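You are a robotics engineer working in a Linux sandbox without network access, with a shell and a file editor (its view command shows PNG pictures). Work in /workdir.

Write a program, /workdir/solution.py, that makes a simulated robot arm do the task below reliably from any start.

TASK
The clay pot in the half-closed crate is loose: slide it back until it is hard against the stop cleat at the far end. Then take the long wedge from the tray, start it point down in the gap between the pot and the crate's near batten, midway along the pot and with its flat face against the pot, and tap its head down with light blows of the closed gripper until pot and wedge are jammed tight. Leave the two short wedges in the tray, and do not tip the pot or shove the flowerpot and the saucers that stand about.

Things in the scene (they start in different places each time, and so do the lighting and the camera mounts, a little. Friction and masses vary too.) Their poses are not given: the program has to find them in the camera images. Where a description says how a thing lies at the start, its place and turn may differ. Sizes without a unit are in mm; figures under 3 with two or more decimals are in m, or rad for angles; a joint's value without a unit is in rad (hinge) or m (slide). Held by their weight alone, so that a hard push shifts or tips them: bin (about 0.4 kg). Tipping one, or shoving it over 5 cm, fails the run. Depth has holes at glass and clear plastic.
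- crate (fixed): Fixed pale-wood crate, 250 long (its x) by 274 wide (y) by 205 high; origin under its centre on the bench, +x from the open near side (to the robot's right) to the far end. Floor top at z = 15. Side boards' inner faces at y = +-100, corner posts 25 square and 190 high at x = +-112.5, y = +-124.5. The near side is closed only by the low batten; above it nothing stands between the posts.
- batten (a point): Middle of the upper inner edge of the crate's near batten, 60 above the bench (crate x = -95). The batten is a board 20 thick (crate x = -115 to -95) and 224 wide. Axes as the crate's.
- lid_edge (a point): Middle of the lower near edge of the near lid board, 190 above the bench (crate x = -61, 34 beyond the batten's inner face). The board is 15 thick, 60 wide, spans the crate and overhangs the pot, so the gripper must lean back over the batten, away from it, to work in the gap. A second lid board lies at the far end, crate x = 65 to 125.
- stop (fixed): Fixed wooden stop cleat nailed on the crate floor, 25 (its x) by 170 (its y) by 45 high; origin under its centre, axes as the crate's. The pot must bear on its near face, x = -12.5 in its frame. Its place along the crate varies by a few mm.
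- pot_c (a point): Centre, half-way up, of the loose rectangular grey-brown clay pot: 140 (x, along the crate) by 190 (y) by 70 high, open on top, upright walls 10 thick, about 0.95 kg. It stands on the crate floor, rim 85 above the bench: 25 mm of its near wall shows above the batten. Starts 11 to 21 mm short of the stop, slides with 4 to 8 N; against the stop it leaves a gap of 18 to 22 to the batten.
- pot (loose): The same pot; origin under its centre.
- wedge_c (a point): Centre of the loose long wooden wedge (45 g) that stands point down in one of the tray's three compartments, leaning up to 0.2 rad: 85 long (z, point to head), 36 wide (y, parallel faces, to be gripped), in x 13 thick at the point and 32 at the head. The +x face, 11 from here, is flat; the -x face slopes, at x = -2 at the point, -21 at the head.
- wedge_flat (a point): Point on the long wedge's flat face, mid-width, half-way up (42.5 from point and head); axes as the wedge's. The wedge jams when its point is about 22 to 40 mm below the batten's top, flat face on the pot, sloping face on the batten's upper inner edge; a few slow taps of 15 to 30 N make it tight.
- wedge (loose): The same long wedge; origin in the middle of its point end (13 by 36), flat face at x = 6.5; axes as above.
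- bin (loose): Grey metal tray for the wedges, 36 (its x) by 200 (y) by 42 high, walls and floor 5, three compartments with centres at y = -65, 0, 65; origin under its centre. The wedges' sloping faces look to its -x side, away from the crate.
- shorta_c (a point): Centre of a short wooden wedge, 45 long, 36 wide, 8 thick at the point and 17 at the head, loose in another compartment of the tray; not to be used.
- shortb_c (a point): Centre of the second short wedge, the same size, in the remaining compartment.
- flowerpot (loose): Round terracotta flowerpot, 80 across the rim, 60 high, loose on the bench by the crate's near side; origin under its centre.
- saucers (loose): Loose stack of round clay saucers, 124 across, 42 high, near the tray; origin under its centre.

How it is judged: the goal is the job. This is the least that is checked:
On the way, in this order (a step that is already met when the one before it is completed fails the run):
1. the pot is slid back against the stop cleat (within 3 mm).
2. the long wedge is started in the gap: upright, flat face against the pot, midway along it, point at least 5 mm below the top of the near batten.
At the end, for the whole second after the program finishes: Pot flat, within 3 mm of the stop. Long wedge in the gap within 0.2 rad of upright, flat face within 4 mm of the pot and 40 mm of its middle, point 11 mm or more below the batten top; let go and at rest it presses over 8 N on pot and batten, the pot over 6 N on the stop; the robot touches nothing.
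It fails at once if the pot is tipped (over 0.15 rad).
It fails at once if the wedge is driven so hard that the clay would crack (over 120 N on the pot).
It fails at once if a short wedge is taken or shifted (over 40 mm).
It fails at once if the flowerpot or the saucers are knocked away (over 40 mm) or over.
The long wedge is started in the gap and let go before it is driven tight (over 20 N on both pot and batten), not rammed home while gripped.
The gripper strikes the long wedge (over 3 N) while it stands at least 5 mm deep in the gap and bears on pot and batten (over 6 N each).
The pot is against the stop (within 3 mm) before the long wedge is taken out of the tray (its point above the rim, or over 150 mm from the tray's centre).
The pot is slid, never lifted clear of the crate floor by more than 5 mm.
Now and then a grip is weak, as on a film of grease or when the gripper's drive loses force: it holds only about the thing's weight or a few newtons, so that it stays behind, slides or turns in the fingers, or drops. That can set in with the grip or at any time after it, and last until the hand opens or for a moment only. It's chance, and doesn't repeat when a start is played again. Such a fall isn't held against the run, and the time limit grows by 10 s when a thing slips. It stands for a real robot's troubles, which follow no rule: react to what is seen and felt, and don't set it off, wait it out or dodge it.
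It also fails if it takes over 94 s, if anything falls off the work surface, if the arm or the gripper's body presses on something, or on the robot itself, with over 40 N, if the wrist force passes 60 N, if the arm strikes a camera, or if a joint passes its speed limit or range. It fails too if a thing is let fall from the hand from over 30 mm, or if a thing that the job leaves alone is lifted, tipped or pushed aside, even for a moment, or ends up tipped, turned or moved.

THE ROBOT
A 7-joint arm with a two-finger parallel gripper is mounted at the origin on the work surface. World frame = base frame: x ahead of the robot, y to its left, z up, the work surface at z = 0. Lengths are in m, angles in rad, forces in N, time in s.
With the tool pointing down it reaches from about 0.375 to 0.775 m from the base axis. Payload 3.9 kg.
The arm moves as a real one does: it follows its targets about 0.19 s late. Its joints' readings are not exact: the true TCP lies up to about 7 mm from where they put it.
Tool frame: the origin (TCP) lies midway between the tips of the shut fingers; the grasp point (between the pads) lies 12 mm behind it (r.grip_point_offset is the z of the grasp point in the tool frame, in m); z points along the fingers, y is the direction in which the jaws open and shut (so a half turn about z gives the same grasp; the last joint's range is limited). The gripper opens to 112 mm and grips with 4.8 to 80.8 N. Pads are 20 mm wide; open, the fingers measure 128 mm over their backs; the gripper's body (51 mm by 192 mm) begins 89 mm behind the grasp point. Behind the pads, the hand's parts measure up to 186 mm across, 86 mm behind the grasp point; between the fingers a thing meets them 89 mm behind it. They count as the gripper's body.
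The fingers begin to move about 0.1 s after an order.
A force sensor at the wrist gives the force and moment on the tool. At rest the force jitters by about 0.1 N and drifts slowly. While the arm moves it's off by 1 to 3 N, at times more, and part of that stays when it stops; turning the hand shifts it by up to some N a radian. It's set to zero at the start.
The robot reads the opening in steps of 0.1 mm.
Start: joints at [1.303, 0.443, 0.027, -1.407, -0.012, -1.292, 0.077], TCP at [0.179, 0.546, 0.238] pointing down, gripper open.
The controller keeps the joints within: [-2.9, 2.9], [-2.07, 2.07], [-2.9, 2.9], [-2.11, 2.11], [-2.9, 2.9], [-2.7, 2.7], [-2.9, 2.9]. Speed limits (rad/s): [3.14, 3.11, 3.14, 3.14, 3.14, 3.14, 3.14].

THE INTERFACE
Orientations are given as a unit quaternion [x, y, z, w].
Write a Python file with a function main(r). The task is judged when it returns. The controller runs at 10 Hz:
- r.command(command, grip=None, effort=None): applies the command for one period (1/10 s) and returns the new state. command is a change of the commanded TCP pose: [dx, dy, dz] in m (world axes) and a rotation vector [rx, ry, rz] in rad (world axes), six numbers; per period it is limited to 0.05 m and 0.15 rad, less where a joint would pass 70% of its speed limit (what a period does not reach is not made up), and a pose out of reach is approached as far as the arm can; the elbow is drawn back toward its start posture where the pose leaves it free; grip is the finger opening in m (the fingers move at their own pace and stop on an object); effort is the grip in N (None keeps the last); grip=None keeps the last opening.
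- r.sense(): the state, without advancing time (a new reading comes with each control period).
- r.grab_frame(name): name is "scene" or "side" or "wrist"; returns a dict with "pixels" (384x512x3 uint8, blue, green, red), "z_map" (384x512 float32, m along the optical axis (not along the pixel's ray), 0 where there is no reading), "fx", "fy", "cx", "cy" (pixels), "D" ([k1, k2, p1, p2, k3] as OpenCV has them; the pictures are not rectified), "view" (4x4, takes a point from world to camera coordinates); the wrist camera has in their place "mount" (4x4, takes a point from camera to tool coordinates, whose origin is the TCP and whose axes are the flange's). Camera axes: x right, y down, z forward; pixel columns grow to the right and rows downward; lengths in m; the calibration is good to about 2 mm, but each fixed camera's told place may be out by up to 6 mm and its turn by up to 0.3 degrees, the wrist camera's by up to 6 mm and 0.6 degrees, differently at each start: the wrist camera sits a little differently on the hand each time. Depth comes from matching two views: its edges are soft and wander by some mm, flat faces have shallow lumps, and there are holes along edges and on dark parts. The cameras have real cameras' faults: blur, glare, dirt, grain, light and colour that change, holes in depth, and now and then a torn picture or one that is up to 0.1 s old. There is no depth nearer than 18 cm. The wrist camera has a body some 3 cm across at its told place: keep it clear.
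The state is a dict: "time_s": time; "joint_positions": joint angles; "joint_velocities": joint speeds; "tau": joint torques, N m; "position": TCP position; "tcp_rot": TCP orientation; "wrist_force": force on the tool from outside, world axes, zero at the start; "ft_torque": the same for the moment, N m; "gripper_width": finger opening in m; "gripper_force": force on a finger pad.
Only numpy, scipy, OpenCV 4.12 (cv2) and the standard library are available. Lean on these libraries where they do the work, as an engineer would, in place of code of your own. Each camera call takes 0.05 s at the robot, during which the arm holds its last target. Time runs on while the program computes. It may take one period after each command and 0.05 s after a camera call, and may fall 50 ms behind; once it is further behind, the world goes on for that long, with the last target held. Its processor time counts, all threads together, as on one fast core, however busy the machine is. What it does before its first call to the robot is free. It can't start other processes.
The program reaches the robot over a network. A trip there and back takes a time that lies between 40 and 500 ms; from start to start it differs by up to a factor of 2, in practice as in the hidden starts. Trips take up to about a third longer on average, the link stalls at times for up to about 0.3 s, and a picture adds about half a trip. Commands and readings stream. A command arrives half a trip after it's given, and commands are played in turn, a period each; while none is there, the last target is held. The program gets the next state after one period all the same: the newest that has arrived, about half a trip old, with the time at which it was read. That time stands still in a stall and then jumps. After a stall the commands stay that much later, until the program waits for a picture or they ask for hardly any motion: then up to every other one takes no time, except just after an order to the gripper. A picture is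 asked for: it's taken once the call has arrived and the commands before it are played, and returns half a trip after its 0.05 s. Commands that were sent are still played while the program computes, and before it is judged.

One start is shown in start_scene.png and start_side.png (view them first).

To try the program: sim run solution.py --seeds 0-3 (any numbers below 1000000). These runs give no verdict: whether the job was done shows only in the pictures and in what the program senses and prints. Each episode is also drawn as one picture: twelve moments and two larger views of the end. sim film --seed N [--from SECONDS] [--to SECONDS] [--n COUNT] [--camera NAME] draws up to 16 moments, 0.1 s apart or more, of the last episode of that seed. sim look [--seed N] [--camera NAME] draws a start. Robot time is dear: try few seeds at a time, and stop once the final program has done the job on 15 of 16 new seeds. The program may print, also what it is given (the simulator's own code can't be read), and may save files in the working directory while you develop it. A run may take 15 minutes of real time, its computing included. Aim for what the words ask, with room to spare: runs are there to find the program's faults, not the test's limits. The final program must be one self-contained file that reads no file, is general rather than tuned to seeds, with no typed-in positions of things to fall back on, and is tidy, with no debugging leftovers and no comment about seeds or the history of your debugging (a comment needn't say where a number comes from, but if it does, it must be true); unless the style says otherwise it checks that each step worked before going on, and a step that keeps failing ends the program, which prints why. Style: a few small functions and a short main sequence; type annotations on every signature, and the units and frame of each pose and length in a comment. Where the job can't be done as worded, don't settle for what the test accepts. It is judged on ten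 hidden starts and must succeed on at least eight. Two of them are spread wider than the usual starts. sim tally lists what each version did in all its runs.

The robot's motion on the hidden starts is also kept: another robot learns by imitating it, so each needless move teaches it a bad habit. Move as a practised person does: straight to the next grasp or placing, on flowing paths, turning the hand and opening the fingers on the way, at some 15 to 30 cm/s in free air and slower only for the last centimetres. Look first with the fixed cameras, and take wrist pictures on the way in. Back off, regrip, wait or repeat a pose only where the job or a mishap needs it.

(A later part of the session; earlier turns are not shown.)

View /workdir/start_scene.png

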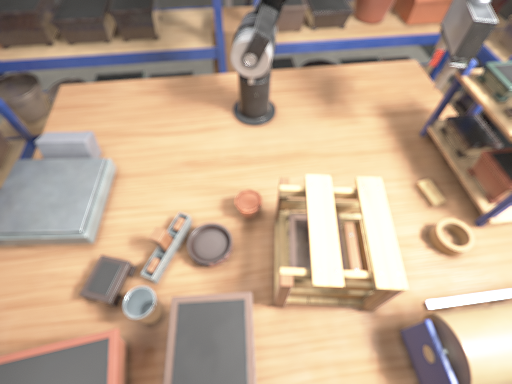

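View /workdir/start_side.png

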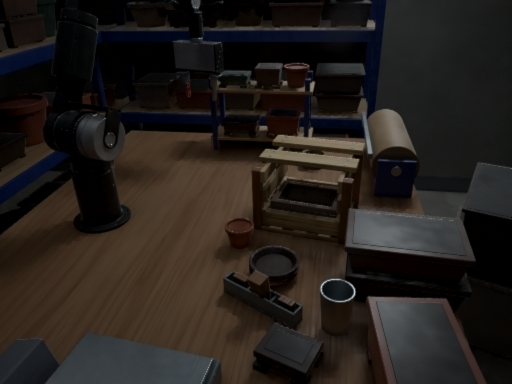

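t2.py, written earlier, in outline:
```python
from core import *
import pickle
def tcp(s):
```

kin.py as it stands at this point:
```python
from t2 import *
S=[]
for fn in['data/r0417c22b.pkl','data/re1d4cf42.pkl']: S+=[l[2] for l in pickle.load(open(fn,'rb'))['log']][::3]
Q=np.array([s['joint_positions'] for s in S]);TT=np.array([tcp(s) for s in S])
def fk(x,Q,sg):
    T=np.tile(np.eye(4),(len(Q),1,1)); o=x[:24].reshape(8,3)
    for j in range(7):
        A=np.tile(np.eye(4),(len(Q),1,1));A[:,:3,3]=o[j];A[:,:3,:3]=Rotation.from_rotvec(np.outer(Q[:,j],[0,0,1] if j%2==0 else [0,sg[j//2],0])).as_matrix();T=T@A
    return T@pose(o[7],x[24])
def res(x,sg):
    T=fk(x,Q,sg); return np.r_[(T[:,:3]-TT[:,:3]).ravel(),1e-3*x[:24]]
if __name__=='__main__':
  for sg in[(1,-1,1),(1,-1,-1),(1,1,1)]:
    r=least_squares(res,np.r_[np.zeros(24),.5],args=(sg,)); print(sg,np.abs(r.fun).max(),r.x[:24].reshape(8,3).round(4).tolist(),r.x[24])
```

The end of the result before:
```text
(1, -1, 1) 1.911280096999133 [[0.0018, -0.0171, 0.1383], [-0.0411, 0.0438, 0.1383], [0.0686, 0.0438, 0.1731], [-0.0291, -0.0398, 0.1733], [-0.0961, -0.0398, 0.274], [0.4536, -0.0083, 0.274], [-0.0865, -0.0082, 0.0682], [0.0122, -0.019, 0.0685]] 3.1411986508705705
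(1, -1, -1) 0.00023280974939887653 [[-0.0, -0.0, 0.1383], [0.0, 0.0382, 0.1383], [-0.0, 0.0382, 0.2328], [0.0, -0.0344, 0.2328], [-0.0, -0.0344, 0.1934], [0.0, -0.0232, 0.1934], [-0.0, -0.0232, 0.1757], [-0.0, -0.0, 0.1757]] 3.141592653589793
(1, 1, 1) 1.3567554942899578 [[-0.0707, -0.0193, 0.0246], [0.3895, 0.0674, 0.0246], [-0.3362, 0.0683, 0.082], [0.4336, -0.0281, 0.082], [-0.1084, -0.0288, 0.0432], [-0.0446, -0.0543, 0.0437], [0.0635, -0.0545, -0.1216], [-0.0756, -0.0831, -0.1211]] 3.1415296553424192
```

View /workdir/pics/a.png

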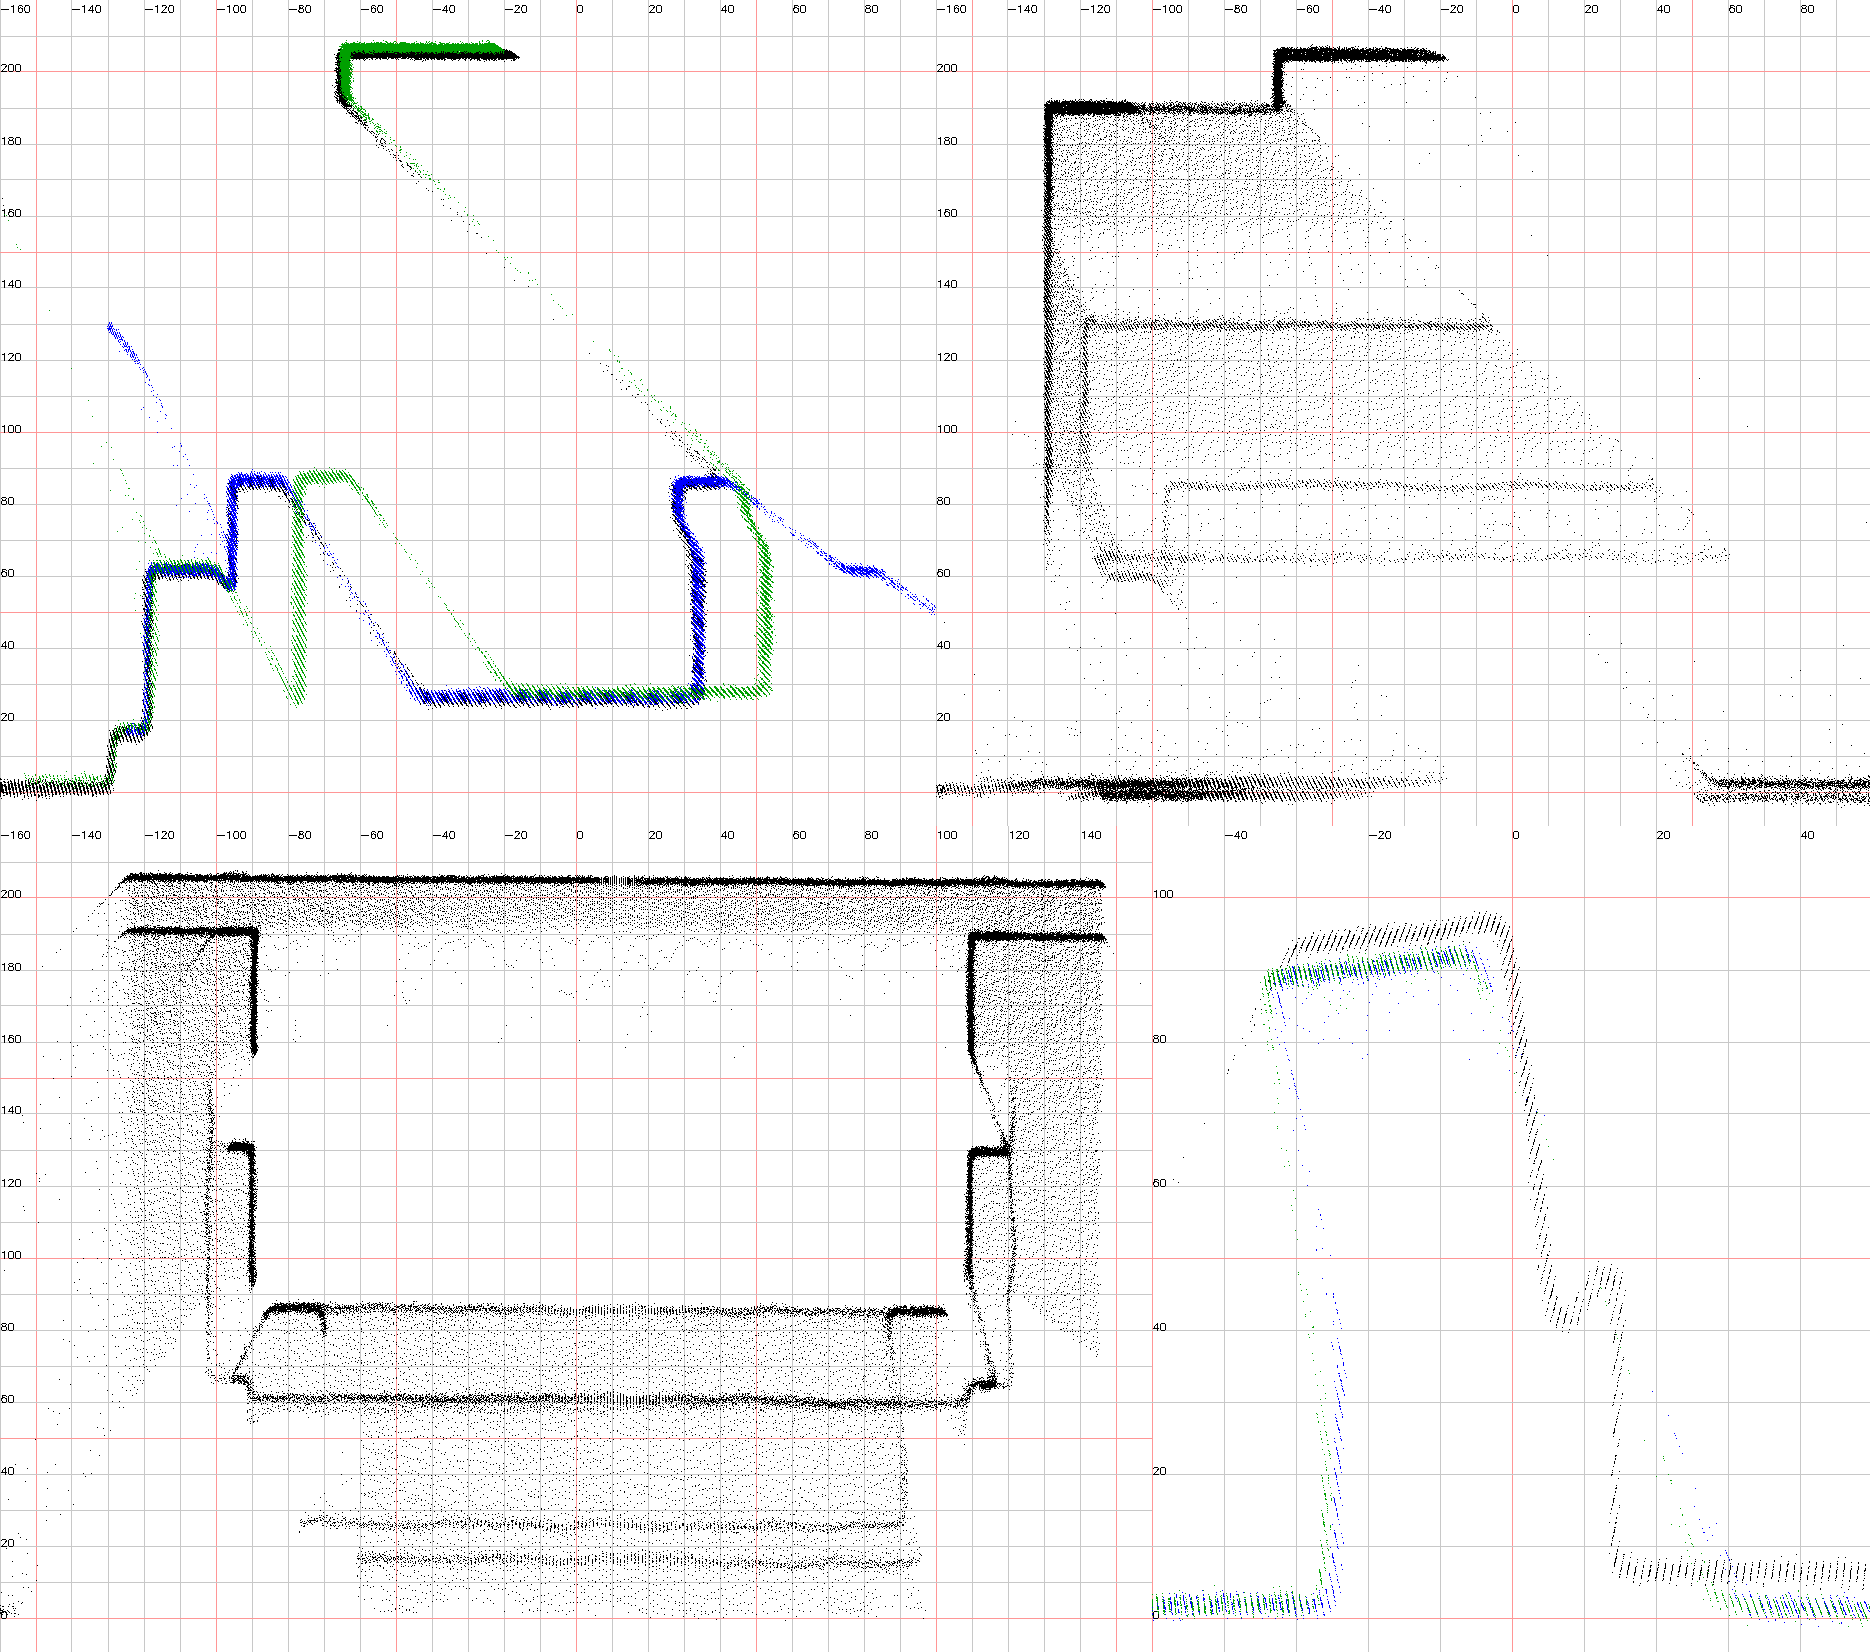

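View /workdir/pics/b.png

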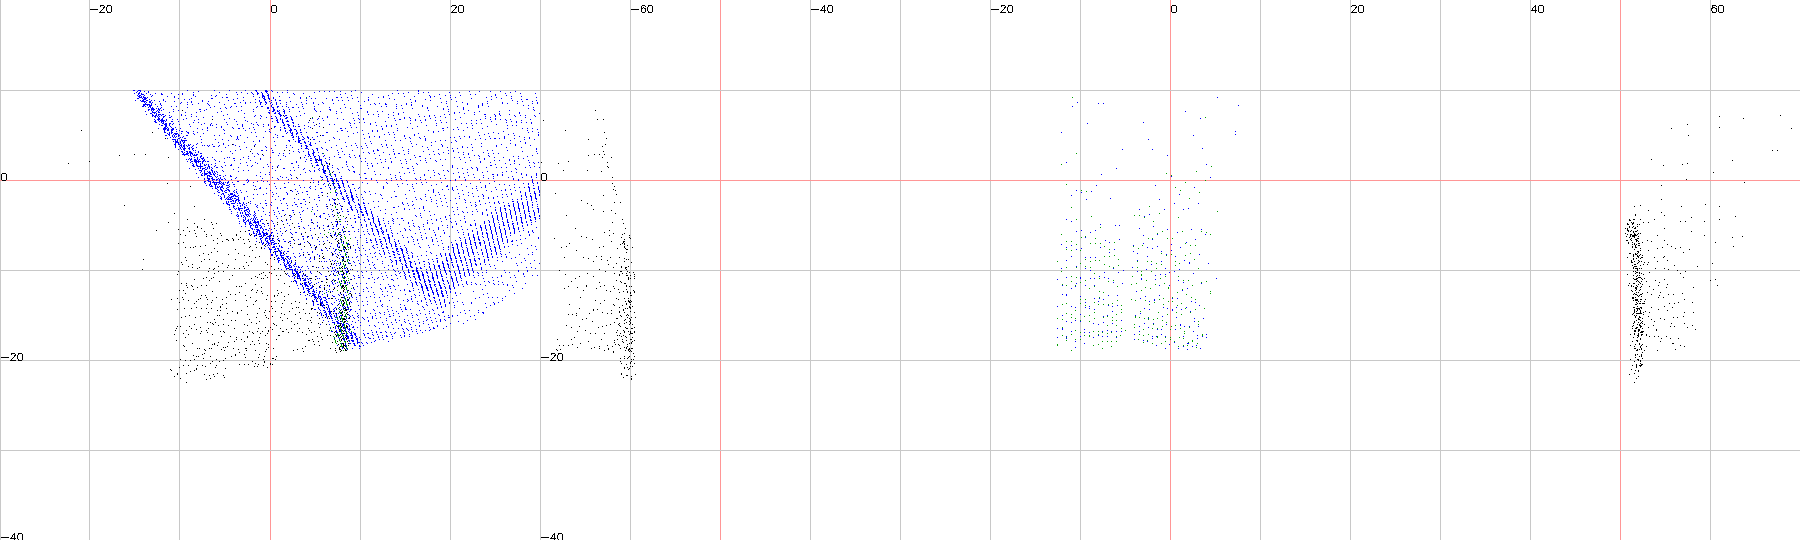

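```bash
cd /workdir; cat > t3.py <<'E'
from t2 import *
np.set_printoptions(precision=4,suppress=True,linewidth=150)
d=pickle.load(open('data/r0417c22b.pkl','rb')); p=d['s0']['position'].copy()
fr={i:s for n,f,s,i in d['frames']}
for i,(c,g,s) in enumerate(d['log']):
    p+=c[:3]
    if 22<i<62 or i>145: print(i,s['time_s'],round(np.linalg.norm(c[:3])*1e3,1),((s['position']-p)*1e3).round(1),np.abs(s['joint_velocities']).max().round(3),g,round(s['gripper_width'],4),s['wrist_force'].round(1))
    if i+1 in fr: s=fr[i+1]; print('  pic',s['time_s'],((s['position']-p)*1e3).round(1),np.abs(s['joint_velocities']).max().round(3))
E
python3 t3.py
```

```text
23 3.3833 17.0 [-44.6  31.8  76.1] 1.532 None 0.1121 [-0.1 -1.1 -1.4]
24 3.4833 12.1 [-29.2  12.6  72.4] 1.263 None 0.1121 [ 0.4 -1.8 -2.2]
25 3.5833 7.2 [-14.7   0.8  61.8] 0.938 None 0.1121 [ 0.4 -1.9 -2.6]
26 3.6833 2.5 [-7.4 -3.4 46.2] 0.646 None 0.1121 [-0.6 -1.  -3.3]
27 3.7833 0.0 [-3.1 -4.2 30.2] 0.42 None 0.1121 [ 0.8 -0.2 -2. ]
28 3.8833 0.0 [-0.8 -3.5 18.4] 0.253 None 0.1121 [-0.3 -1.1 -2.2]
29 3.9833 0.0 [ 0.1 -1.8 10.1] 0.153 None 0.1121 [-0.4 -0.4 -2.3]
30 4.0833 0.0 [ 0.2 -0.4  5.2] 0.108 None 0.1121 [-0.1 -0.5 -2.1]
  pic 4.4583 [0.9 1.1 0.8] 0.04
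31 4.5667 0.0 [0.5 0.7 0.1] 0.013 None 0.1121 [ 0.  -0.8 -1.8]
32 4.6667 2.3 [-0.1 -0.9  1.8] 0.009 0 0.1121 [-0.1 -1.  -1.8]
33 4.7667 7.0 [-1.3 -5.1  7.3] 0.008 0 0.1121 [-0.1 -0.6 -1.7]
34 4.8667 11.7 [ -3.2 -11.9  16.2] 0.039 0 0.1121 [ 0.  -0.8 -1.5]
35 4.9667 16.4 [ -5.7 -21.   28.5] 0.064 0 0.107 [-0.2 -1.3 -1.5]
36 5.0667 16.4 [ -8.  -29.3  39.7] 0.112 0 0.0955 [-0.4 -1.1 -1.4]
37 5.1667 11.7 [ -8.2 -32.2  46. ] 0.186 0 0.0832 [-0.3 -1.2 -0.3]
38 5.2667 7.0 [ -6.5 -29.7  43.4] 0.26 0 0.0707 [ 0.2 -0.8 -1.9]
39 5.3667 2.3 [ -4.3 -23.7  32.5] 0.277 0 0.0582 [-0.3 -1.5 -1.9]
40 5.4667 0.0 [ -2.5 -15.5  19.8] 0.231 None 0.0456 [-0.2 -0.7 -2. ]
41 5.5667 0.0 [-1.4 -8.2 10. ] 0.163 None 0.0331 [ 1.5 -0.1 -1.6]
42 5.6583 0.0 [-0.7 -3.7  4.5] 0.097 None 0.0217 [ 0.1 -0.5 -2.2]
43 5.7667 0.0 [-0.2 -1.2  1.7] 0.037 None 0.0082 [-0.1 -0.5 -1.8]
44 5.8667 0.0 [ 0.1 -0.4  1.1] 0.015 None 0.001 [ 0.  -0.9 -1.6]
45 5.9667 0.0 [ 0.3 -0.   1. ] 0.009 None 0.0005 [-0.4 -0.8 -1.6]
46 6.0667 0.0 [0.2 0.2 0.9] 0.006 None 0.0005 [-0.1 -0.9 -1.4]
47 6.1667 0.0 [0.2 0.5 0.9] 0.005 None 0.0005 [-0.2 -0.9 -1.6]
48 6.2667 0.0 [0.1 0.7 0.8] 0.005 None 0.0005 [-0.4 -0.8 -1.5]
  pic 6.65 [-0.   1.4  0.7] 0.004
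49 6.75 0.0 [-0.1  1.5  0.6] 0.002 None 0.0005 [-0.2 -0.7 -1.6]
50 6.85 2.1 [-0.2  0.9  2.7] 0.003 None 0.0005 [-0.2 -0.7 -1.6]
51 6.95 6.4 [-0.7 -0.8  8.8] 0.002 None 0.0005 [-0.2 -0.7 -1.6]
52 7.05 9.2 [-1.4 -3.3 17.6] 0.006 None 0.0005 [-0.1 -0.8 -1.7]
53 7.15 9.2 [-1.9 -6.1 25.9] 0.028 None 0.0005 [-0.3 -0.3 -1.2]
54 7.25 6.4 [-2.2 -7.6 29. ] 0.12 None 0.0005 [-0.3 -1.1 -1.4]
55 7.35 2.1 [-1.6 -6.5 25.1] 0.176 None 0.0005 [-0.9 -1.3 -1. ]
56 7.45 0.0 [-1.1 -4.2 17. ] 0.197 None 0.0005 [ 0.1 -0.6 -1. ]
57 7.55 0.0 [-0.8 -2.1  9.1] 0.157 None 0.0005 [-0.4 -1.2 -1.9]
58 7.65 0.0 [-0.6 -0.7  3.7] 0.092 None 0.0005 [-0.1 -1.2 -1.9]
59 7.75 0.0 [-0.3 -0.1  1.3] 0.039 None 0.0005 [ 0.  -1.2 -1.3]
60 7.85 0.0 [0.  0.1 0.9] 0.014 None 0.0005 [-0.  -0.6 -1.5]
61 7.95 1.0 [-0.  -0.8  0.9] 0.007 None 0.0005 [ 0.2 -0.8 -1.4]
  pic 14.325 [0.2 0.  0.9] 0.034
146 16.825 2.5 [ 2.9 40.6  5.4] 0.272 0.08 0.08 [-1.8 -0.3 -1. ]
147 16.925 0.0 [ 1.3 23.8  4. ] 0.217 None 0.08 [-0.7 -1.1  0.6]
148 17.025 0.0 [ 0.7 12.4  2.3] 0.186 None 0.08 [-1.3 -0.9  0.3]
149 17.125 0.0 [0.2 5.4 1.2] 0.147 None 0.08 [-1.6 -0.6 -0.2]
150 17.225 0.0 [-0.3  2.4  0.5] 0.142 None 0.08 [-1.6 -0.3 -0.5]
  pic 17.6083 [1.1 0.1 0.2] 0.068
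151 17.7083 0.0 [0.7 0.1 0.6] 0.02 None 0.08 [-1.6 -0.2 -0.3]
152 17.8083 1.1 [1.2 0.7 1. ] 0.009 None 0.08 [-1.7 -0.3 -0. ]
153 17.9083 3.2 [3.6 2.7 1.8] 0.013 None 0.08 [-1.5 -0.2 -0. ]
154 18.0083 5.4 [7.7 5.8 3.1] 0.085 None 0.08 [-1.7 -0.2 -0.1]
155 18.1 7.6 [13.6 10.2  4.8] 0.127 None 0.08 [-1.3 -0.2 -0. ]
156 18.2083 9.7 [19.8 14.7  7. ] 0.232 None 0.08 [-0.8  0.1  0.1]
157 18.3083 11.8 [25.8 18.9  9.2] 0.386 None 0.08 [-1.  -0.  -0.4]
158 18.4083 11.8 [31.  23.  10.8] 0.549 None 0.08 [-0.5 -0.8 -0.1]
159 18.5 9.7 [33.4 25.1 11.4] 0.711 None 0.08 [-1.9 -0.1  0.6]
160 18.6083 7.6 [31.7 23.3 10.5] 0.9 None 0.08 [-1.6  0.5  0.1]
161 18.7083 5.4 [27.6 18.8  9.2] 0.973 None 0.08 [-1.8 -2.3 -0.7]
162 18.8083 3.2 [21.  13.4 10.2] 0.895 None 0.08 [-2.4 -1.  -0.3]
163 18.9083 1.1 [14.   7.6  9.5] 0.744 None 0.08 [-2.4 -1.9 -0.8]
164 19.0083 0.0 [7.4 3.1 7.3] 0.571 None 0.08 [-3.  -1.2 -1.3]
165 19.1083 0.0 [2.5 0.3 5.3] 0.402 None 0.08 [-2.8 -1.3 -1.9]
166 19.2083 0.0 [-0.4 -1.4  4.1] 0.241 None 0.08 [-3.  -1.7 -1. ]
167 19.3083 0.0 [-0.9 -1.3  3.3] 0.121 None 0.08 [-2.1 -1.3 -1.4]
  pic 19.6917 [1.5 0.9 1.6] 0.042
168 19.7917 0.0 [0.8 1.2 1.1] 0.015 None 0.08 [-2.3 -1.4 -1.4]
169 19.8917 2.0 [-0.5  0.6  2.6] 0.006 None 0.08 [-2.5 -1.1 -1.5]
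170 19.9917 6.0 [-3.3 -1.6  7.4] 0.023 None 0.08 [-2.6 -1.4 -1.3]
171 20.1 10.0 [-7.9 -5.1 15.1] 0.054 None 0.08 [-2.7 -1.1 -1.5]
172 20.1917 10.0 [-12.1  -8.2  22.5] 0.073 None 0.08 [-2.7 -1.  -0.9]
173 20.2917 6.0 [-13.4  -9.5  25.4] 0.119 None 0.08 [-2.5 -1.  -1.4]
174 20.3917 2.0 [-11.5  -8.7  23.2] 0.182 None 0.08 [-2.3 -1.4 -0.6]
175 20.4917 0.0 [-8.6 -6.6 16. ] 0.202 None 0.08 [-2.2 -1.1 -1.7]
176 20.5917 0.0 [-6.2 -4.3  8.5] 0.159 None 0.08 [-2.5 -1.8 -1.5]
177 20.6917 0.0 [-3.7 -2.3  3.6] 0.098 None 0.08 [-2.6 -1.3 -1.1]
178 20.7917 0.0 [-1.2 -0.7  1.6] 0.063 None 0.08 [-2.6 -1.  -0.9]
  pic 21.175 [ 1.3  1.7 -0.5] 0.029
179 21.275 0.0 [ 0.7  1.2 -0.7] 0.014 None 0.08 [-2.2 -0.9 -1.5]
```

```bash
cd /workdir; cat > solution.py <<'E'
"""Slide the clay pot against its stop, start the long wedge in the gap and tap it tight.

Units are m, rad, N and s. A pose is a 4x4 matrix, in the world (base) frame unless a comment
names another. A cloud has one row per point: position, then unit surface normal.
Crate frame: origin on the bench under its centre, +x from the open side to the far end.
Tray frame: origin on the bench under its centre, y along it, +x toward the crate.
Wedge frame: origin in the middle of the point's edge on the flat face, +x out of that face,
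+z toward the head.
The hand works leaning back from the crate with the wrist camera on its low side, where the
camera sees the batten, the pot's near wall and the wedge's sloping face.
"""
from __future__ import annotations

from typing import Any, Callable, Iterable, Sequence

import cv2
import numpy as np
from scipy.interpolate import BSpline
from scipy.spatial import cKDTree
from scipy.spatial.transform import Rotation

Array = np.ndarray
Vector = Sequence[float] | Array
inv = np.linalg.inv

PERIOD = 0.1  # s
DOWN = np.diag([-1.0, 1.0, -1.0, 1.0])  # hand pointing down, camera toward -x
PAD_HALF = 0.010  # m, half the pads' width along tool x
BATTEN_X, BATTEN_Z = -0.095, 0.060  # m, crate frame: the batten's upper inner edge
GAP_MIN, GAP_MAX = 0.018, 0.022  # m, from batten to pot when the pot is at the stop
LENGTH, WIDTH, POINT, HEAD = 0.085, 0.036, 0.013, 0.032  # m, the long wedge
TAPER = (HEAD - POINT) / LENGTH
GRIP_AT = (-0.012, 0.0, 0.063)  # m, wedge frame: where the TCP holds it
OPEN = 0.066  # m, finger opening that clears the wedge
CELL, CORNER, SHAPE = 0.004, np.array([0.1, -0.7]), (210, 330)  # m, world xy: bench raster
NORMAL_WEIGHT = 0.012  # m of distance that a unit difference of normals counts for in a match


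class StepFailed(Exception):
    """A step did not work and cannot be put right."""


# ---------------------------------------------------------------- geometry

def pose(xyz: Vector = (0, 0, 0), yaw: float = 0.0, pitch: float = 0.0, roll: float = 0.0) -> Array:
    """Pose from a position (m) and z-y-x angles (rad)."""
    result = np.eye(4)
    result[:3, :3] = Rotation.from_euler("ZYX", [yaw, pitch, roll]).as_matrix()
    result[:3, 3] = xyz
    return result


def hand(xyz: Vector, lean: float) -> Array:
    """Tool pose with the TCP at xyz (m), leaning back (rad) toward -x of the same frame."""
    return pose(xyz, pitch=-lean) @ DOWN


def moved(transform: Array, rows: Array) -> Array:
    """Points (m), or a cloud, carried into another frame."""
    result = (rows.reshape(-1, 3) @ transform[:3, :3].T).reshape(rows.shape)
    result[..., :3] += transform[:3, 3]
    return result


def curve(poses: list[Array]) -> Array:
    """Smooth path that rounds the corners of the tool poses: rows of x, y, z, yaw, pitch, roll."""
    rows = np.array([[*p[:3, 3], *Rotation.from_matrix((p @ DOWN)[:3, :3]).as_euler("ZYX")] for p in poses])
    bearing = np.arctan2(rows[:, 1], rows[:, 0])
    rows[:, 3] = bearing + (rows[:, 3] - bearing) % (2 * np.pi)  # turn within the last joint's range
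    degree = min(2, len(rows) - 1)
    knots = np.r_[[0] * degree, np.linspace(0, 1, len(rows) - degree + 1), [1] * degree]
    return BSpline(knots, rows, degree)(np.linspace(0, 1, 100))


def on_curve(row: Array) -> Array:
    """Tool pose of one row of a path."""
    return pose(row[:3], *row[3:]) @ DOWN


# ---------------------------------------------------------------- shape models

def face(corner: Vector, side_a: Vector, side_b: Vector, step: float) -> Array:
    """Cloud on a rectangle (m) whose outward normal is side_a x side_b."""
    a, b = (np.linspace(0, 1, int(np.linalg.norm(s) / step) + 2)[:, None] * s for s in (side_a, side_b))
    points = (a[:, None] + b[None] + corner).reshape(-1, 3)
    normal = np.cross(side_a, side_b)
    return np.c_[points, np.tile(normal / np.linalg.norm(normal), (len(points), 1))]


def box(low: Vector, high: Vector) -> Array:
    """Cloud on a box's top, near face and sides, from its corners (m)."""
    x, y, z = np.diag(np.subtract(high, low))
    sides = [(low + z, x, y), (low, z, y), (low, x, z), (low + y, z, x)]
    return np.vstack([face(*side, 0.003) for side in sides])


def searchable(*parts: Array) -> cKDTree:
    """Model for register(): surface points with their weighted normals."""
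    return cKDTree(np.vstack(parts) * np.repeat([1, NORMAL_WEIGHT], 3))


CRATE_MODEL = searchable(
    box((-0.115, -0.112, 0.015), (BATTEN_X, 0.112, BATTEN_Z)),
    box((-0.061, -0.137, 0.190), (-0.001, 0.137, 0.205)),
    *[box((-0.125, y, 0), (-0.100, y + 0.025, 0.190)) for y in (-0.137, 0.112)],
    *[box((-0.115, y, 0.015), (0.050, y + 0.012, 0.190)) for y in (-0.112, 0.100)],
    face((-0.250, -0.150, 0), (0.120, 0, 0), (0, 0.300, 0), 0.004))
WEDGE_MODEL = searchable(*[face(*side, 0.0015) for side in [
    ((-POINT, -WIDTH / 2, 0), (POINT - HEAD, 0, LENGTH), (0, WIDTH, 0)),
    ((-HEAD, -WIDTH / 2, LENGTH), (HEAD, 0, 0), (0, WIDTH, 0))]])


def register(model: cKDTree, cloud: Array, guess: Array, reach: float) -> tuple[Array, Array]:
    """Point-to-plane fit of a model whose guessed pose is within reach (m) of the truth.

    Returns its pose in the cloud's frame and the points that lie on it, in the model's frame.
    """
    low, high = model.mins[:3] - reach, model.maxes[:3] + reach
    local = moved(inv(guess), cloud)[:, :3]
    cloud = cloud[((local > low) & (local < high)).all(axis=1)]
    cloud = cloud[::len(cloud) // 2500 + 1]
    for radius in np.geomspace(reach, 0.004, 8):
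        local = moved(inv(guess), cloud)
        distance, index = model.query(local * np.repeat([1, NORMAL_WEIGHT], 3), distance_upper_bound=radius)
        points, match = local[np.isfinite(distance), :3], model.data[index[np.isfinite(distance)]]
        normals = match[:, 3:] / NORMAL_WEIGHT
        error = np.sum((points - match[:, :3]) * normals, axis=1)
        weight = 1 / (1 + (3 * error / radius) ** 2)
        rows = np.c_[normals, np.cross(points, normals)]
        damping = np.diag([1, 1, 1, 1e-3, 1e-3, 1e-3])
        step = np.linalg.solve(rows.T * weight @ rows + damping, rows.T * weight @ error)
        guess = guess @ pose(step[:3], *step[:2:-1])
    return guess, points[np.abs(error) < 0.002]


# ---------------------------------------------------------------- seeing

def camera_cloud(frame: dict[str, Any]) -> Array:
    """Cloud in the camera's frame, without the false points that trail from edges."""
    depth = np.where(frame["z_map"] > 0, frame["z_map"], cv2.medianBlur(frame["z_map"], 3))
    intrinsics = np.array([[frame["fx"], 0, frame["cx"]], [0, frame["fy"], frame["cy"]], [0, 0, 1]])
    rays = cv2.initUndistortRectifyMap  # placeholder
    pixels = np.indices(depth.shape, np.float32)[::-1].reshape(2, -1).T
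    rays = cv2.undistortPoints(pixels[:, None].copy(), intrinsics, frame["D"]).reshape(*depth.shape, 2)
    points = np.dstack([rays * depth[..., None], depth])
    normals = np.cross(cv2.Sobel(points, -1, 0, 1, ksize=5), cv2.Sobel(points, -1, 1, 0, ksize=5))
    normals /= np.linalg.norm(normals, axis=2, keepdims=True) + 1e-12
    facing = -np.sum(normals * points, axis=2) > 0.17 * np.linalg.norm(points, axis=2)
    whole = cv2.erode((depth > 0).astype(np.uint8), np.ones((5, 5), np.uint8)) > 0
    return np.dstack([points, normals])[facing & whole].astype(float)


def bench_points(r: Any) -> Array:
    """World points (m) from both fixed cameras, each levelled on the bench top."""
    clouds = []
    for frame in [r.grab_frame("scene"), r.grab_frame("side")]:
        points = moved(inv(frame["view"]), camera_cloud(frame)[:, :3])
        points = points[((points[:, :2] > CORNER) & (points[:, :2] < CORNER + CELL * np.array(SHAPE))).all(axis=1)]
        rows, plane = np.c_[points[:, :2], np.ones(len(points))], np.zeros(3)
        for tolerance in (0.02, 0.008, 0.004):
            flat = np.abs(points[:, 2] - rows @ plane) < tolerance
            plane = np.linalg.lstsq(rows[flat][::5], points[flat, 2][::5], rcond=None)[0]
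        points[:, 2] -= rows @ plane
        clouds.append(points)
    return np.vstack(clouds)


def cells(points: Array) -> tuple[Array, ...]:
    """Raster indices of world points (m)."""
    return tuple(np.clip((points[:, :2] - CORNER) // CELL, 0, np.subtract(SHAPE, 1)).astype(int).T)


def layer(points: Array, low: float, high: float) -> Array:
    """Raster that is 1 where there are world points between two heights (m)."""
    image = np.zeros(SHAPE, np.float32)
    image[cells(points[(points[:, 2] > low) & (points[:, 2] < high)])] = 1
    return cv2.morphologyEx(image, cv2.MORPH_CLOSE, np.ones((3, 3), np.uint8))


def best_match(image: Array, template: Callable[[Array, Array], Array], yaws: Array) -> tuple[Array, float]:
    """World pose at which template(x, y), in m, best fits a raster; and the share of a full fit."""
    grid = np.moveaxis(np.mgrid[-52:53, -52:53], 0, -1) * CELL
    found = []
    for yaw in yaws:
        kernel = template(*np.moveaxis(grid @ pose(yaw=yaw)[:2, :2], -1, 0)).astype(np.float32)
        score = cv2.filter2D(image, -1, kernel, borderType=cv2.BORDER_CONSTANT) / kernel[kernel > 0].sum()
        _, best, _, (column, row) = cv2.minMaxLoc(score)
        found.append((pose([*(CORNER + (np.array([row, column]) + 0.5) * CELL), 0], yaw), best))
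    return max(found, key=lambda item: item[1])


def lid_template(x: Array, y: Array) -> Array:
    """+1 on the two lid boards and -1 around them; m, crate frame."""
    boards = ((np.abs(x + 0.031) < 0.03) | (np.abs(x - 0.095) < 0.03)) & (np.abs(y) < 0.137)
    return 2.0 * boards - ((np.abs(x - 0.032) < 0.12) & (np.abs(y) < 0.16))


def tray_template(x: Array, y: Array) -> Array:
    """+1 on the tray and -1 around it; m, tray frame."""
    return 2.0 * ((np.abs(x) < 0.018) & (np.abs(y) < 0.1)) - ((np.abs(x) < 0.036) & (np.abs(y) < 0.118))


def survey(r: Any) -> tuple[Array, Array, Array]:
    """Rough world poses of the crate and the long wedge's compartment, and the clutter's heights (m)."""
    for _ in range(3):
        points = bench_points(r)
        crate, crate_fit = best_match(layer(points, 0.198, 0.212), lid_template, np.arange(0.6, 2.6, 0.05))
        raised = layer(points, 0.030, 0.100) - layer(points, -0.020, 0.012)
        tray, tray_fit = best_match(raised, tray_template, np.arange(0, np.pi, 0.08))
        if tray[:3, 0] @ (crate[:3, 3] - tray[:3, 3]) < 0:
            tray = tray @ pose(yaw=np.pi)
        in_crate, in_tray = moved(inv(crate), points), moved(inv(tray), points)
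        head_points = {y: np.sum((np.abs(in_tray - (-0.005, y, 0.087)) < (0.025, 0.025, 0.012)).all(axis=1))
                       for y in (-0.065, 0.0, 0.065)}
        slot = max(head_points, key=head_points.get)
        print("DBG survey", crate_fit, tray_fit, head_points, crate[:2, 3], np.arctan2(crate[1, 0], crate[0, 0]), tray[:2, 3], np.arctan2(tray[1, 0], tray[0, 0]))
        if crate_fit > 0.5 and tray_fit > 0.5 and head_points[slot] > 20:
            clutter = points[(np.abs(in_crate[:, :2]) > (0.140, 0.155)).any(axis=1)
                             & (np.abs(in_tray[:, :2]) > (0.045, 0.115)).any(axis=1)]
            heights = np.zeros(SHAPE, np.float32)
            np.maximum.at(heights, cells(clutter), clutter[:, 2])
            return crate, tray @ pose((0, slot, 0)), cv2.dilate(heights, np.ones((7, 7), np.uint8))
    raise StepFailed("the fixed cameras do not show the crate, the tray and the long wedge")


def mount_error(cloud: Array) -> Array:
    """Shift (m, tool frame) that puts the shut fingertips, seen in a tool-frame cloud, where they are."""
    tips = cloud[(np.abs(cloud[:, :3] - (PAD_HALF, 0, -0.010)) < (0.010, 0.022, 0.020)).all(axis=1)
                 & (cloud[:, 3] > 0.9)]
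    print("DBG tips", len(tips), *([np.median(tips[:, 0]), np.percentile(tips[:, 1], [3, 97]), np.percentile(tips[:, 2], 97)] if len(tips) else []))
    if len(tips) < 40:
        return np.zeros(3)
    seen = np.median(tips[:, 0]), np.percentile(tips[:, 1], [3, 97]).mean(), np.percentile(tips[:, 2], 97)
    return np.clip(np.subtract((PAD_HALF, 0, -0.005), seen), -0.007, 0.007)


def see_crate(cloud: Array, guess: Array) -> tuple[Array, float] | None:
    """The crate's world pose and the gap (m) from batten to pot, from a world cloud."""
    crate, on_crate = register(CRATE_MODEL, cloud, guess, 0.020)
    local = moved(inv(crate), cloud)
    wall = local[(np.abs(local[:, :3] - (-0.083, 0, 0.070)) < (0.017, 0.080, 0.011)).all(axis=1)
                 & (local[:, 3] < -0.9)]
    if len(on_crate) < 400 or len(wall) < 100:
        return None
    gap = np.polyfit(wall[:, 1], wall[:, 0], 1)[1] - BATTEN_X
    print("DBG crate", len(on_crate), len(wall), gap, np.polyfit(wall[:, 1], wall[:, 0], 1)[0], (inv(guess) @ crate)[:3, 3], Rotation.from_matrix((inv(guess) @ crate)[:3, :3]).as_rotvec())
    return crate, float(gap)


def see_wedge(cloud: Array, guess: Array) -> Array | None:
    """The long wedge's world pose from its sloping face and its head, in a world cloud."""
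    wedge, on_wedge = register(WEDGE_MODEL, cloud, guess, 0.020)
    if len(on_wedge) < 300:
        return None
    middle = np.percentile(on_wedge[:, 1], [2, 98]).mean()
    wedge = wedge @ pose((0, middle, 0))
    print("DBG wedge", len(on_wedge), np.percentile(on_wedge[:, 1], [2, 98]), np.percentile(on_wedge[:, 2], [1, 99]), (inv(guess) @ wedge)[:3, 3], Rotation.from_matrix((inv(guess) @ wedge)[:3, :3]).as_rotvec())
    return wedge


# ---------------------------------------------------------------- moving

class Arm:
    """The robot, with the tool pose last commanded and the state last read."""

    def __init__(self, r: Any) -> None:
        self.r = r
        self.state = r.sense()
        self.target = self.tcp()
        self.mount_shift = np.zeros(3)  # m, tool frame: correction of the wrist camera's place

    def tcp(self) -> Array:
        """The tool pose last read."""
        result = pose(self.state["position"])
        result[:3, :3] = Rotation.from_quat(self.state["tcp_rot"]).as_matrix()
        return result

    def step(self, target: Array, grip: float | None = None, effort: float | None = None) -> None:
        """Command a tool pose, an opening (m) and a grip (N) for one period."""
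        turn = Rotation.from_matrix(target[:3, :3] @ self.target[:3, :3].T).as_rotvec()
        self.state = self.r.command(np.r_[target[:3, 3] - self.target[:3, 3], turn], grip, effort)
        self.target = target

    def hold(self, periods: int, grip: float | None = None, effort: float | None = None) -> None:
        """Stay put for some periods."""
        for _ in range(periods):
            self.step(self.target, grip, effort)

    def move(self, way: list[Array], grip: float | None = None, end_speed: float = 0.28,
             until: Callable[[], bool] = lambda: False) -> bool:
        """Flow past the tool poses to the last one, the last 2 cm at end_speed (m/s); False if cut short."""
        path = curve([self.target, *way])
        change = np.diff(path, axis=0)
        ds = np.maximum(np.linalg.norm(change[:, :3], axis=1), 0.25 * np.linalg.norm(change[:, 3:], axis=1)) + 1e-9
        done = np.cumsum(ds) - ds / 2
        left = ds.sum() - done
        ramp = np.sqrt(np.minimum.reduce([done, left, end_speed ** 2 + np.maximum(left - 0.02, 0)]))  # 0.5 m/s^2
        times = np.r_[0, np.cumsum(ds / np.minimum(ramp, 0.28))]
        for time in np.linspace(0, times[-1], int(times[-1] / PERIOD) + 2)[1:]:
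            self.step(on_curve(np.array([np.interp(time, times, column) for column in path.T])), grip)
            if until():
                return False
        return True

    def look(self) -> Array:
        """World cloud from the wrist camera, taken once the arm has caught up with its target."""
        self.hold(3)
        for _ in range(3):
            frame = self.r.grab_frame("wrist")
            self.state = self.r.sense()
            if np.abs(self.state["joint_velocities"]).max() < 0.15:
                break
        print("DBG look", self.state["time_s"], np.abs(self.state["joint_velocities"]).max(), self.tcp()[:3, 3] - self.target[:3, 3], self.state["joint_positions"])
        if np.abs(self.tcp() - self.target)[:3, 3].max() > 0.005:
            self.target = self.tcp()
        return moved(self.tcp() @ pose(self.mount_shift) @ frame["mount"], camera_cloud(frame))

    def force(self) -> Array:
        """Force on the tool (N, world axes)."""
        return self.state["wrist_force"]

    def holds_wedge(self) -> bool:
        """Whether the fingers stand as far apart as the wedge is wide."""
        return abs(self.state["gripper_width"] - WIDTH) < 0.005


# Tool frame, m: the edges of the gripper's body that hang lowest, and the fingertips.
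HAND_OUTLINE = np.array([(0.026, y, z) for y in np.linspace(-0.096, 0.096, 13) for z in (-0.100, -0.130)]
                        + [(0.0, y, 0.0) for y in (-0.04, 0.0, 0.04)])


def headroom(heights: Array, poses: Iterable[Array], outline: Array = HAND_OUTLINE) -> float:
    """Least height (m) of a tool-frame outline above the clutter, over some tool poses."""
    points = np.vstack([moved(p, outline) for p in poses])
    return float(np.min(points[:, 2] - heights[cells(points)]))


def arch(heights: Array, start: Array, way: list[Array], outline: Array) -> list[Array]:
    """The tool poses of a way, all but the last raised as far as it takes to clear the clutter."""
    ways = [[pose((0, 0, rise)) @ p for p in way[:-1]] + way[-1:] for rise in np.arange(0, 0.13, 0.03)]
    return max(ways, key=lambda w: min(0.025, headroom(heights, map(on_curve, curve([start, *w])[::2]), outline)))


def choose_lean(crate: Array, heights: Array) -> float:
    """Lean (rad) that keeps the gripper's body as far out of the crate as the clutter allows."""
    return max(np.arange(0.60, 0.39, -0.04),
               key=lambda lean: min(0.006, headroom(heights, [crate @ hand((-0.112, 0, 0.073), lean)])))


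# ---------------------------------------------------------------- the job

def inspect_crate(arm: Arm, crate: Array, lean: float) -> tuple[Array, float]:
    """Go to the crate's open side, shutting the fingers; its exact world pose and the gap (m)."""
    arm.move([crate @ hand((-0.18, 0, 0.31), lean), crate @ hand((-0.14, 0, 0.14), lean)], grip=0.0)
    for _ in range(3):
        arm.mount_shift = np.zeros(3)
        cloud = moved(inv(arm.tcp()), arm.look()) if False else arm.look()
        arm.mount_shift = mount_error(moved(inv(arm.tcp()), cloud))
        seen = see_crate(moved(pose(arm.tcp()[:3, :3] @ arm.mount_shift), cloud), crate)
        if seen:
            return seen
    raise StepFailed("the wrist camera does not show the batten and the pot")


def push_pot(arm: Arm, crate: Array, gap: float, lean: float) -> None:
    """Slide the pot with the fingertips' upper corner until the stop is felt."""
    def at(pushed: float, z: float = 0.073) -> Array:  # m: the corner's distance from the batten
        return crate @ hand((BATTEN_X + pushed - PAD_HALF * np.cos(lean), 0, z), lean)

    def push_force() -> float:
        return float((rest - arm.force()) @ crate[:3, 0])

    rest, pushed, sliding = arm.force(), gap - 0.005, [0.0]
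    if not arm.move([at(pushed - 0.004, 0.10), at(pushed)], until=lambda: np.linalg.norm(arm.force() - rest) > 15):
        raise StepFailed("the hand met something on its way to the pot")
    while pushed < GAP_MAX + 0.009:
        before = arm.state["time_s"]
        arm.step(at(pushed))
        reached = moved(inv(crate), arm.state["position"])[0] + PAD_HALF * np.cos(lean) - BATTEN_X
        print("DBG push", arm.state["time_s"], round(pushed, 4), round(reached, 4), (rest - arm.force()) @ crate[:3, :3])
        if reached < GAP_MIN - 0.003:
            sliding.append(push_force())
        if push_force() > np.clip(max(sliding[:-1], default=0) + 4, 8, 13):
            break
        if arm.state["time_s"] > before:  # do not push on blind while the link stalls
            pushed += PERIOD * (0.020 if pushed < GAP_MIN - 0.003 else 0.004)
    arm.step(at(reached - 0.004))
    if not GAP_MIN - 0.004 < reached < GAP_MAX + 0.004:
        raise StepFailed(f"the pot did not come to rest at the stop: the gap is {1000 * reached:.0f} mm")


def fetch_wedge(arm: Arm, slot: Array, lean: float) -> Array:
    """From the viewpoint over its compartment, grip the wedge; returns its pose in the tool frame."""
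    for _ in range(3):
        wedge = see_wedge(arm.look(), slot @ pose((0.007, 0, 0.005), pitch=-0.06))
        if wedge is not None:
            break
    else:
        raise StepFailed("the long wedge is not standing in its compartment")
    grasp = wedge @ hand(GRIP_AT, lean)
    arm.move([grasp @ pose((0, 0, -0.03)), grasp], grip=OPEN, end_speed=0.08)
    arm.hold(1)
    for _ in range(15):
        arm.hold(1, grip=0.0, effort=40.0)
        if arm.state["gripper_force"] > 5:
            break
    print("DBG grip", arm.state["time_s"], arm.state["gripper_width"], arm.state["gripper_force"], arm.force())
    return inv(arm.tcp()) @ wedge


def seat_depth(gap: float) -> float:
    """Depth (m) of the point below the batten's top at which the wedge fills a gap (m)."""
    return (gap - POINT) / TAPER


def tap_tight(arm: Arm, wedge: Array, lean: float) -> None:
    """Tap the head with the shut fingertips' lower corner until a firm blow no longer moves it."""
    def at(height: float) -> Array:  # m: the corner's height over the head as it was seen
        return wedge @ hand((-0.014 + PAD_HALF * np.cos(lean), 0, LENGTH + height + PAD_HALF * np.sin(lean)), lean)

    arm.move([at(0.008)], grip=0.0)
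    arm.hold(4)
    rest, bottom, top = arm.force(), -0.001, 0.008
    for _ in range(8):
        blow = []
        for share in (0.35, 0.7, 0.9, 1, 1, 0.5, 0, 0, 0, 0):
            arm.step(at(top + share * (bottom - top)))
            blow.append(((arm.force() - rest)[2], (inv(at(0)) @ arm.tcp())[:3, 3] @ (inv(at(0)) @ wedge)[:3, 2]))
        force, lowest = max(b[0] for b in blow), min(b[1] for b in blow)
        print("DBG tap", arm.state["time_s"], round(bottom, 4), " ".join(f"{f:.1f}/{1000 * h:.1f}" for f, h in blow))
        bottom -= np.clip((24 - force) / 8000, -0.002, 0.002)
        top = lowest + 0.007


def main(r: Any) -> None:
    """Do the job, or print why it could not be done."""
    np.set_printoptions(precision=4, suppress=True, linewidth=170)  # DBG
    crate, slot, heights = survey(r)
    arm = Arm(r)
    lean = choose_lean(crate, heights)
    print("DBG lean", lean)
    crate, gap = inspect_crate(arm, crate, lean)
    push_pot(arm, crate, gap, lean)
    view = slot @ hand((-0.045, 0, 0.125), lean)
    arm.move([crate @ hand((-0.115, 0, 0.10), lean),
              *arch(heights, arm.target, [crate @ hand((-0.19, 0, 0.17), lean), pose((0, 0, 0.04)) @ view, view], HAND_OUTLINE)],
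             until=lambda: False)
    arm.hold(1, grip=OPEN)
    held = fetch_wedge(arm, slot, lean)
    outline = np.vstack([HAND_OUTLINE, moved(held, np.array([[0, -0.02, 0], [0, 0.02, 0]], float))])
    hover = crate @ pose((-0.095, 0, 0.085)) @ inv(held)
    lift = pose((0, 0, 0.13)) @ arm.target
    arm.move(arch(heights, arm.target, [lift, crate @ pose((-0.19, 0, 0.125)) @ inv(held), hover], outline))
    cloud = arm.look()
    crate, gap = see_crate(cloud, crate)
    wedge = see_wedge(cloud, arm.tcp() @ held)
    held = inv(arm.tcp()) @ wedge
    wall = BATTEN_X + gap
    rest = arm.force()
    def log() -> bool:
        print("DBG ins", arm.state["time_s"], (inv(crate) @ arm.tcp() @ held)[:3, 3], (arm.force() - rest) @ crate[:3, :3])
        return False
    arm.move([crate @ pose(p) @ inv(held) for p in [(wall - 0.003, 0, 0.080), (wall - 0.002, 0, 0.060), (wall - 0.0005, 0, BATTEN_Z - seat_depth(gap) + 0.006)]], end_speed=0.04, until=log)
    for _ in range(2):
        arm.hold(1); log()
    for _ in range(3):
        arm.hold(1, grip=OPEN); log()
    seated = crate @ pose((wall, 0, BATTEN_Z - seat_depth(gap)))
    arm.move([seated @ hand((-0.025, 0, LENGTH + 0.025), lean)])
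    wedge = see_wedge(arm.look(), seated)
    tap_tight(arm, crate @ pose((inv(crate) @ wedge)[:3, 3]), lean)
    arm.move([seated @ hand((-0.045, 0, LENGTH + 0.05), lean)])
    cloud = arm.look()
    crate, gap = see_crate(cloud, crate)
    see_wedge(cloud, crate @ pose((BATTEN_X + gap, 0, BATTEN_Z - seat_depth(gap))))
E
sed -i '/# placeholder/d' solution.py
cat > t4.py <<'E'
from solution import *
import pickle,glob,time
np.set_printoptions(precision=4,suppress=True,linewidth=150)
class F:
    def __init__(s,d): s.d=d
    def grab_frame(s,n): return s.d[n][0]
for fn in sorted(glob.glob('data/g*')):
    t=time.process_time(); c,s,h=survey(F(pickle.load(open(fn,'rb')))); print(choose_lean(c,h),time.process_time()-t)
from t2 import tcp
for fn in ['data/r0417c22b.pkl','data/re1d4cf42.pkl']:
  Fr=pickle.load(open(fn,'rb'))['frames']
  c,sl,h=survey(F({n:[f] for n,f,s,i in Fr}))
  for n,f,s,i in Fr[2:5]:
    t=time.process_time();cl=camera_cloud(f); t1=time.process_time(); mount_error(moved(f['mount'],cl)); see_crate(moved(tcp(s)@f['mount'],cl),c); print(t1-t,time.process_time()-t1)
E
OMP_NUM_THREADS=1 python3 t4.py
```

```text
DBG survey 0.8857559561729431 1.8514412641525269 {-0.065: np.int64(0), 0.0: np.int64(147), 0.065: np.int64(0)} [0.674 0.074] 1.850000000000001 [ 0.414 -0.282] 1.36
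0.3999999999999998 0.6955188219999999
DBG survey 0.8393378853797913 1.948775053024292 {-0.065: np.int64(0), 0.0: np.int64(215), 0.065: np.int64(0)} [0.494 0.058] 1.600000000000001 [ 0.506 -0.29 ] 1.76
0.6 0.613148732
DBG survey 0.8725060820579529 1.8758314847946167 {-0.065: np.int64(0), 0.0: np.int64(155), 0.065: np.int64(0)} [0.53 0.09] 1.3500000000000008 [ 0.43  -0.294] 0.72
0.6 0.6319292999999999
DBG survey 0.8328459858894348 1.796008825302124 {-0.065: np.int64(0), 0.0: np.int64(275), 0.065: np.int64(0)} [0.502 0.29 ] 1.3000000000000007 [ 0.394 -0.39 ] 0.64
0.6 0.6268451819999998
DBG survey 0.8362573385238647 1.8093125820159912 {-0.065: np.int64(0), 0.0: np.int64(268), 0.065: np.int64(0)} [0.502 0.29 ] 1.3000000000000007 [ 0.394 -0.39 ] 0.64
DBG tips 0
DBG crate 1376 2008 0.003550865596378572 -0.005503021668612338 [ 0.0031  0.011  -0.0002] [-0.0067  0.0037  0.0103]
0.05167562299999995 0.07139982000000034
DBG tips 89 0.00832859867703481 [-0.011   0.0024] -0.007618621275034139
DBG crate 766 2830 0.0033957625421241616 -0.003828344925223371 [0.0034 0.0113 0.0013] [-0.0073  0.0041  0.0116]
0.04523810699999942 0.07379529900000037
DBG tips 110 0.008302380009269052 [-0.011   0.0021] -0.008518095667783039
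DBG crate 1309 2070 0.021112457698949497 0.00025502403827463993 [0.0042 0.0119 0.0017] [-0.008   0.003   0.0141]
0.04497081099999978 0.08957777799999977
DBG survey 0.8872143626213074 1.8403548002243042 {-0.065: np.int64(0), 0.0: np.int64(237), 0.065: np.int64(0)} [0.674 0.074] 1.850000000000001 [ 0.422 -0.286] 1.36
DBG tips 0
DBG crate 1311 2008 0.001961580099810928 -0.004709199908668733 [ 0.0018 -0.0024 -0.0015] [-0.01    0.0029 -0.0155]
0.04331169200000051 0.07785602299999983
DBG tips 166 0.005675951663214204 [-0.0058  0.0083] -0.0038434348145696645
DBG crate 779 2920 0.0024676210274680588 -0.001260000952127559 [ 0.0012 -0.0016 -0.0023] [-0.0091  0.0045 -0.0156]
0.04124282200000007 0.0758317049999997
```

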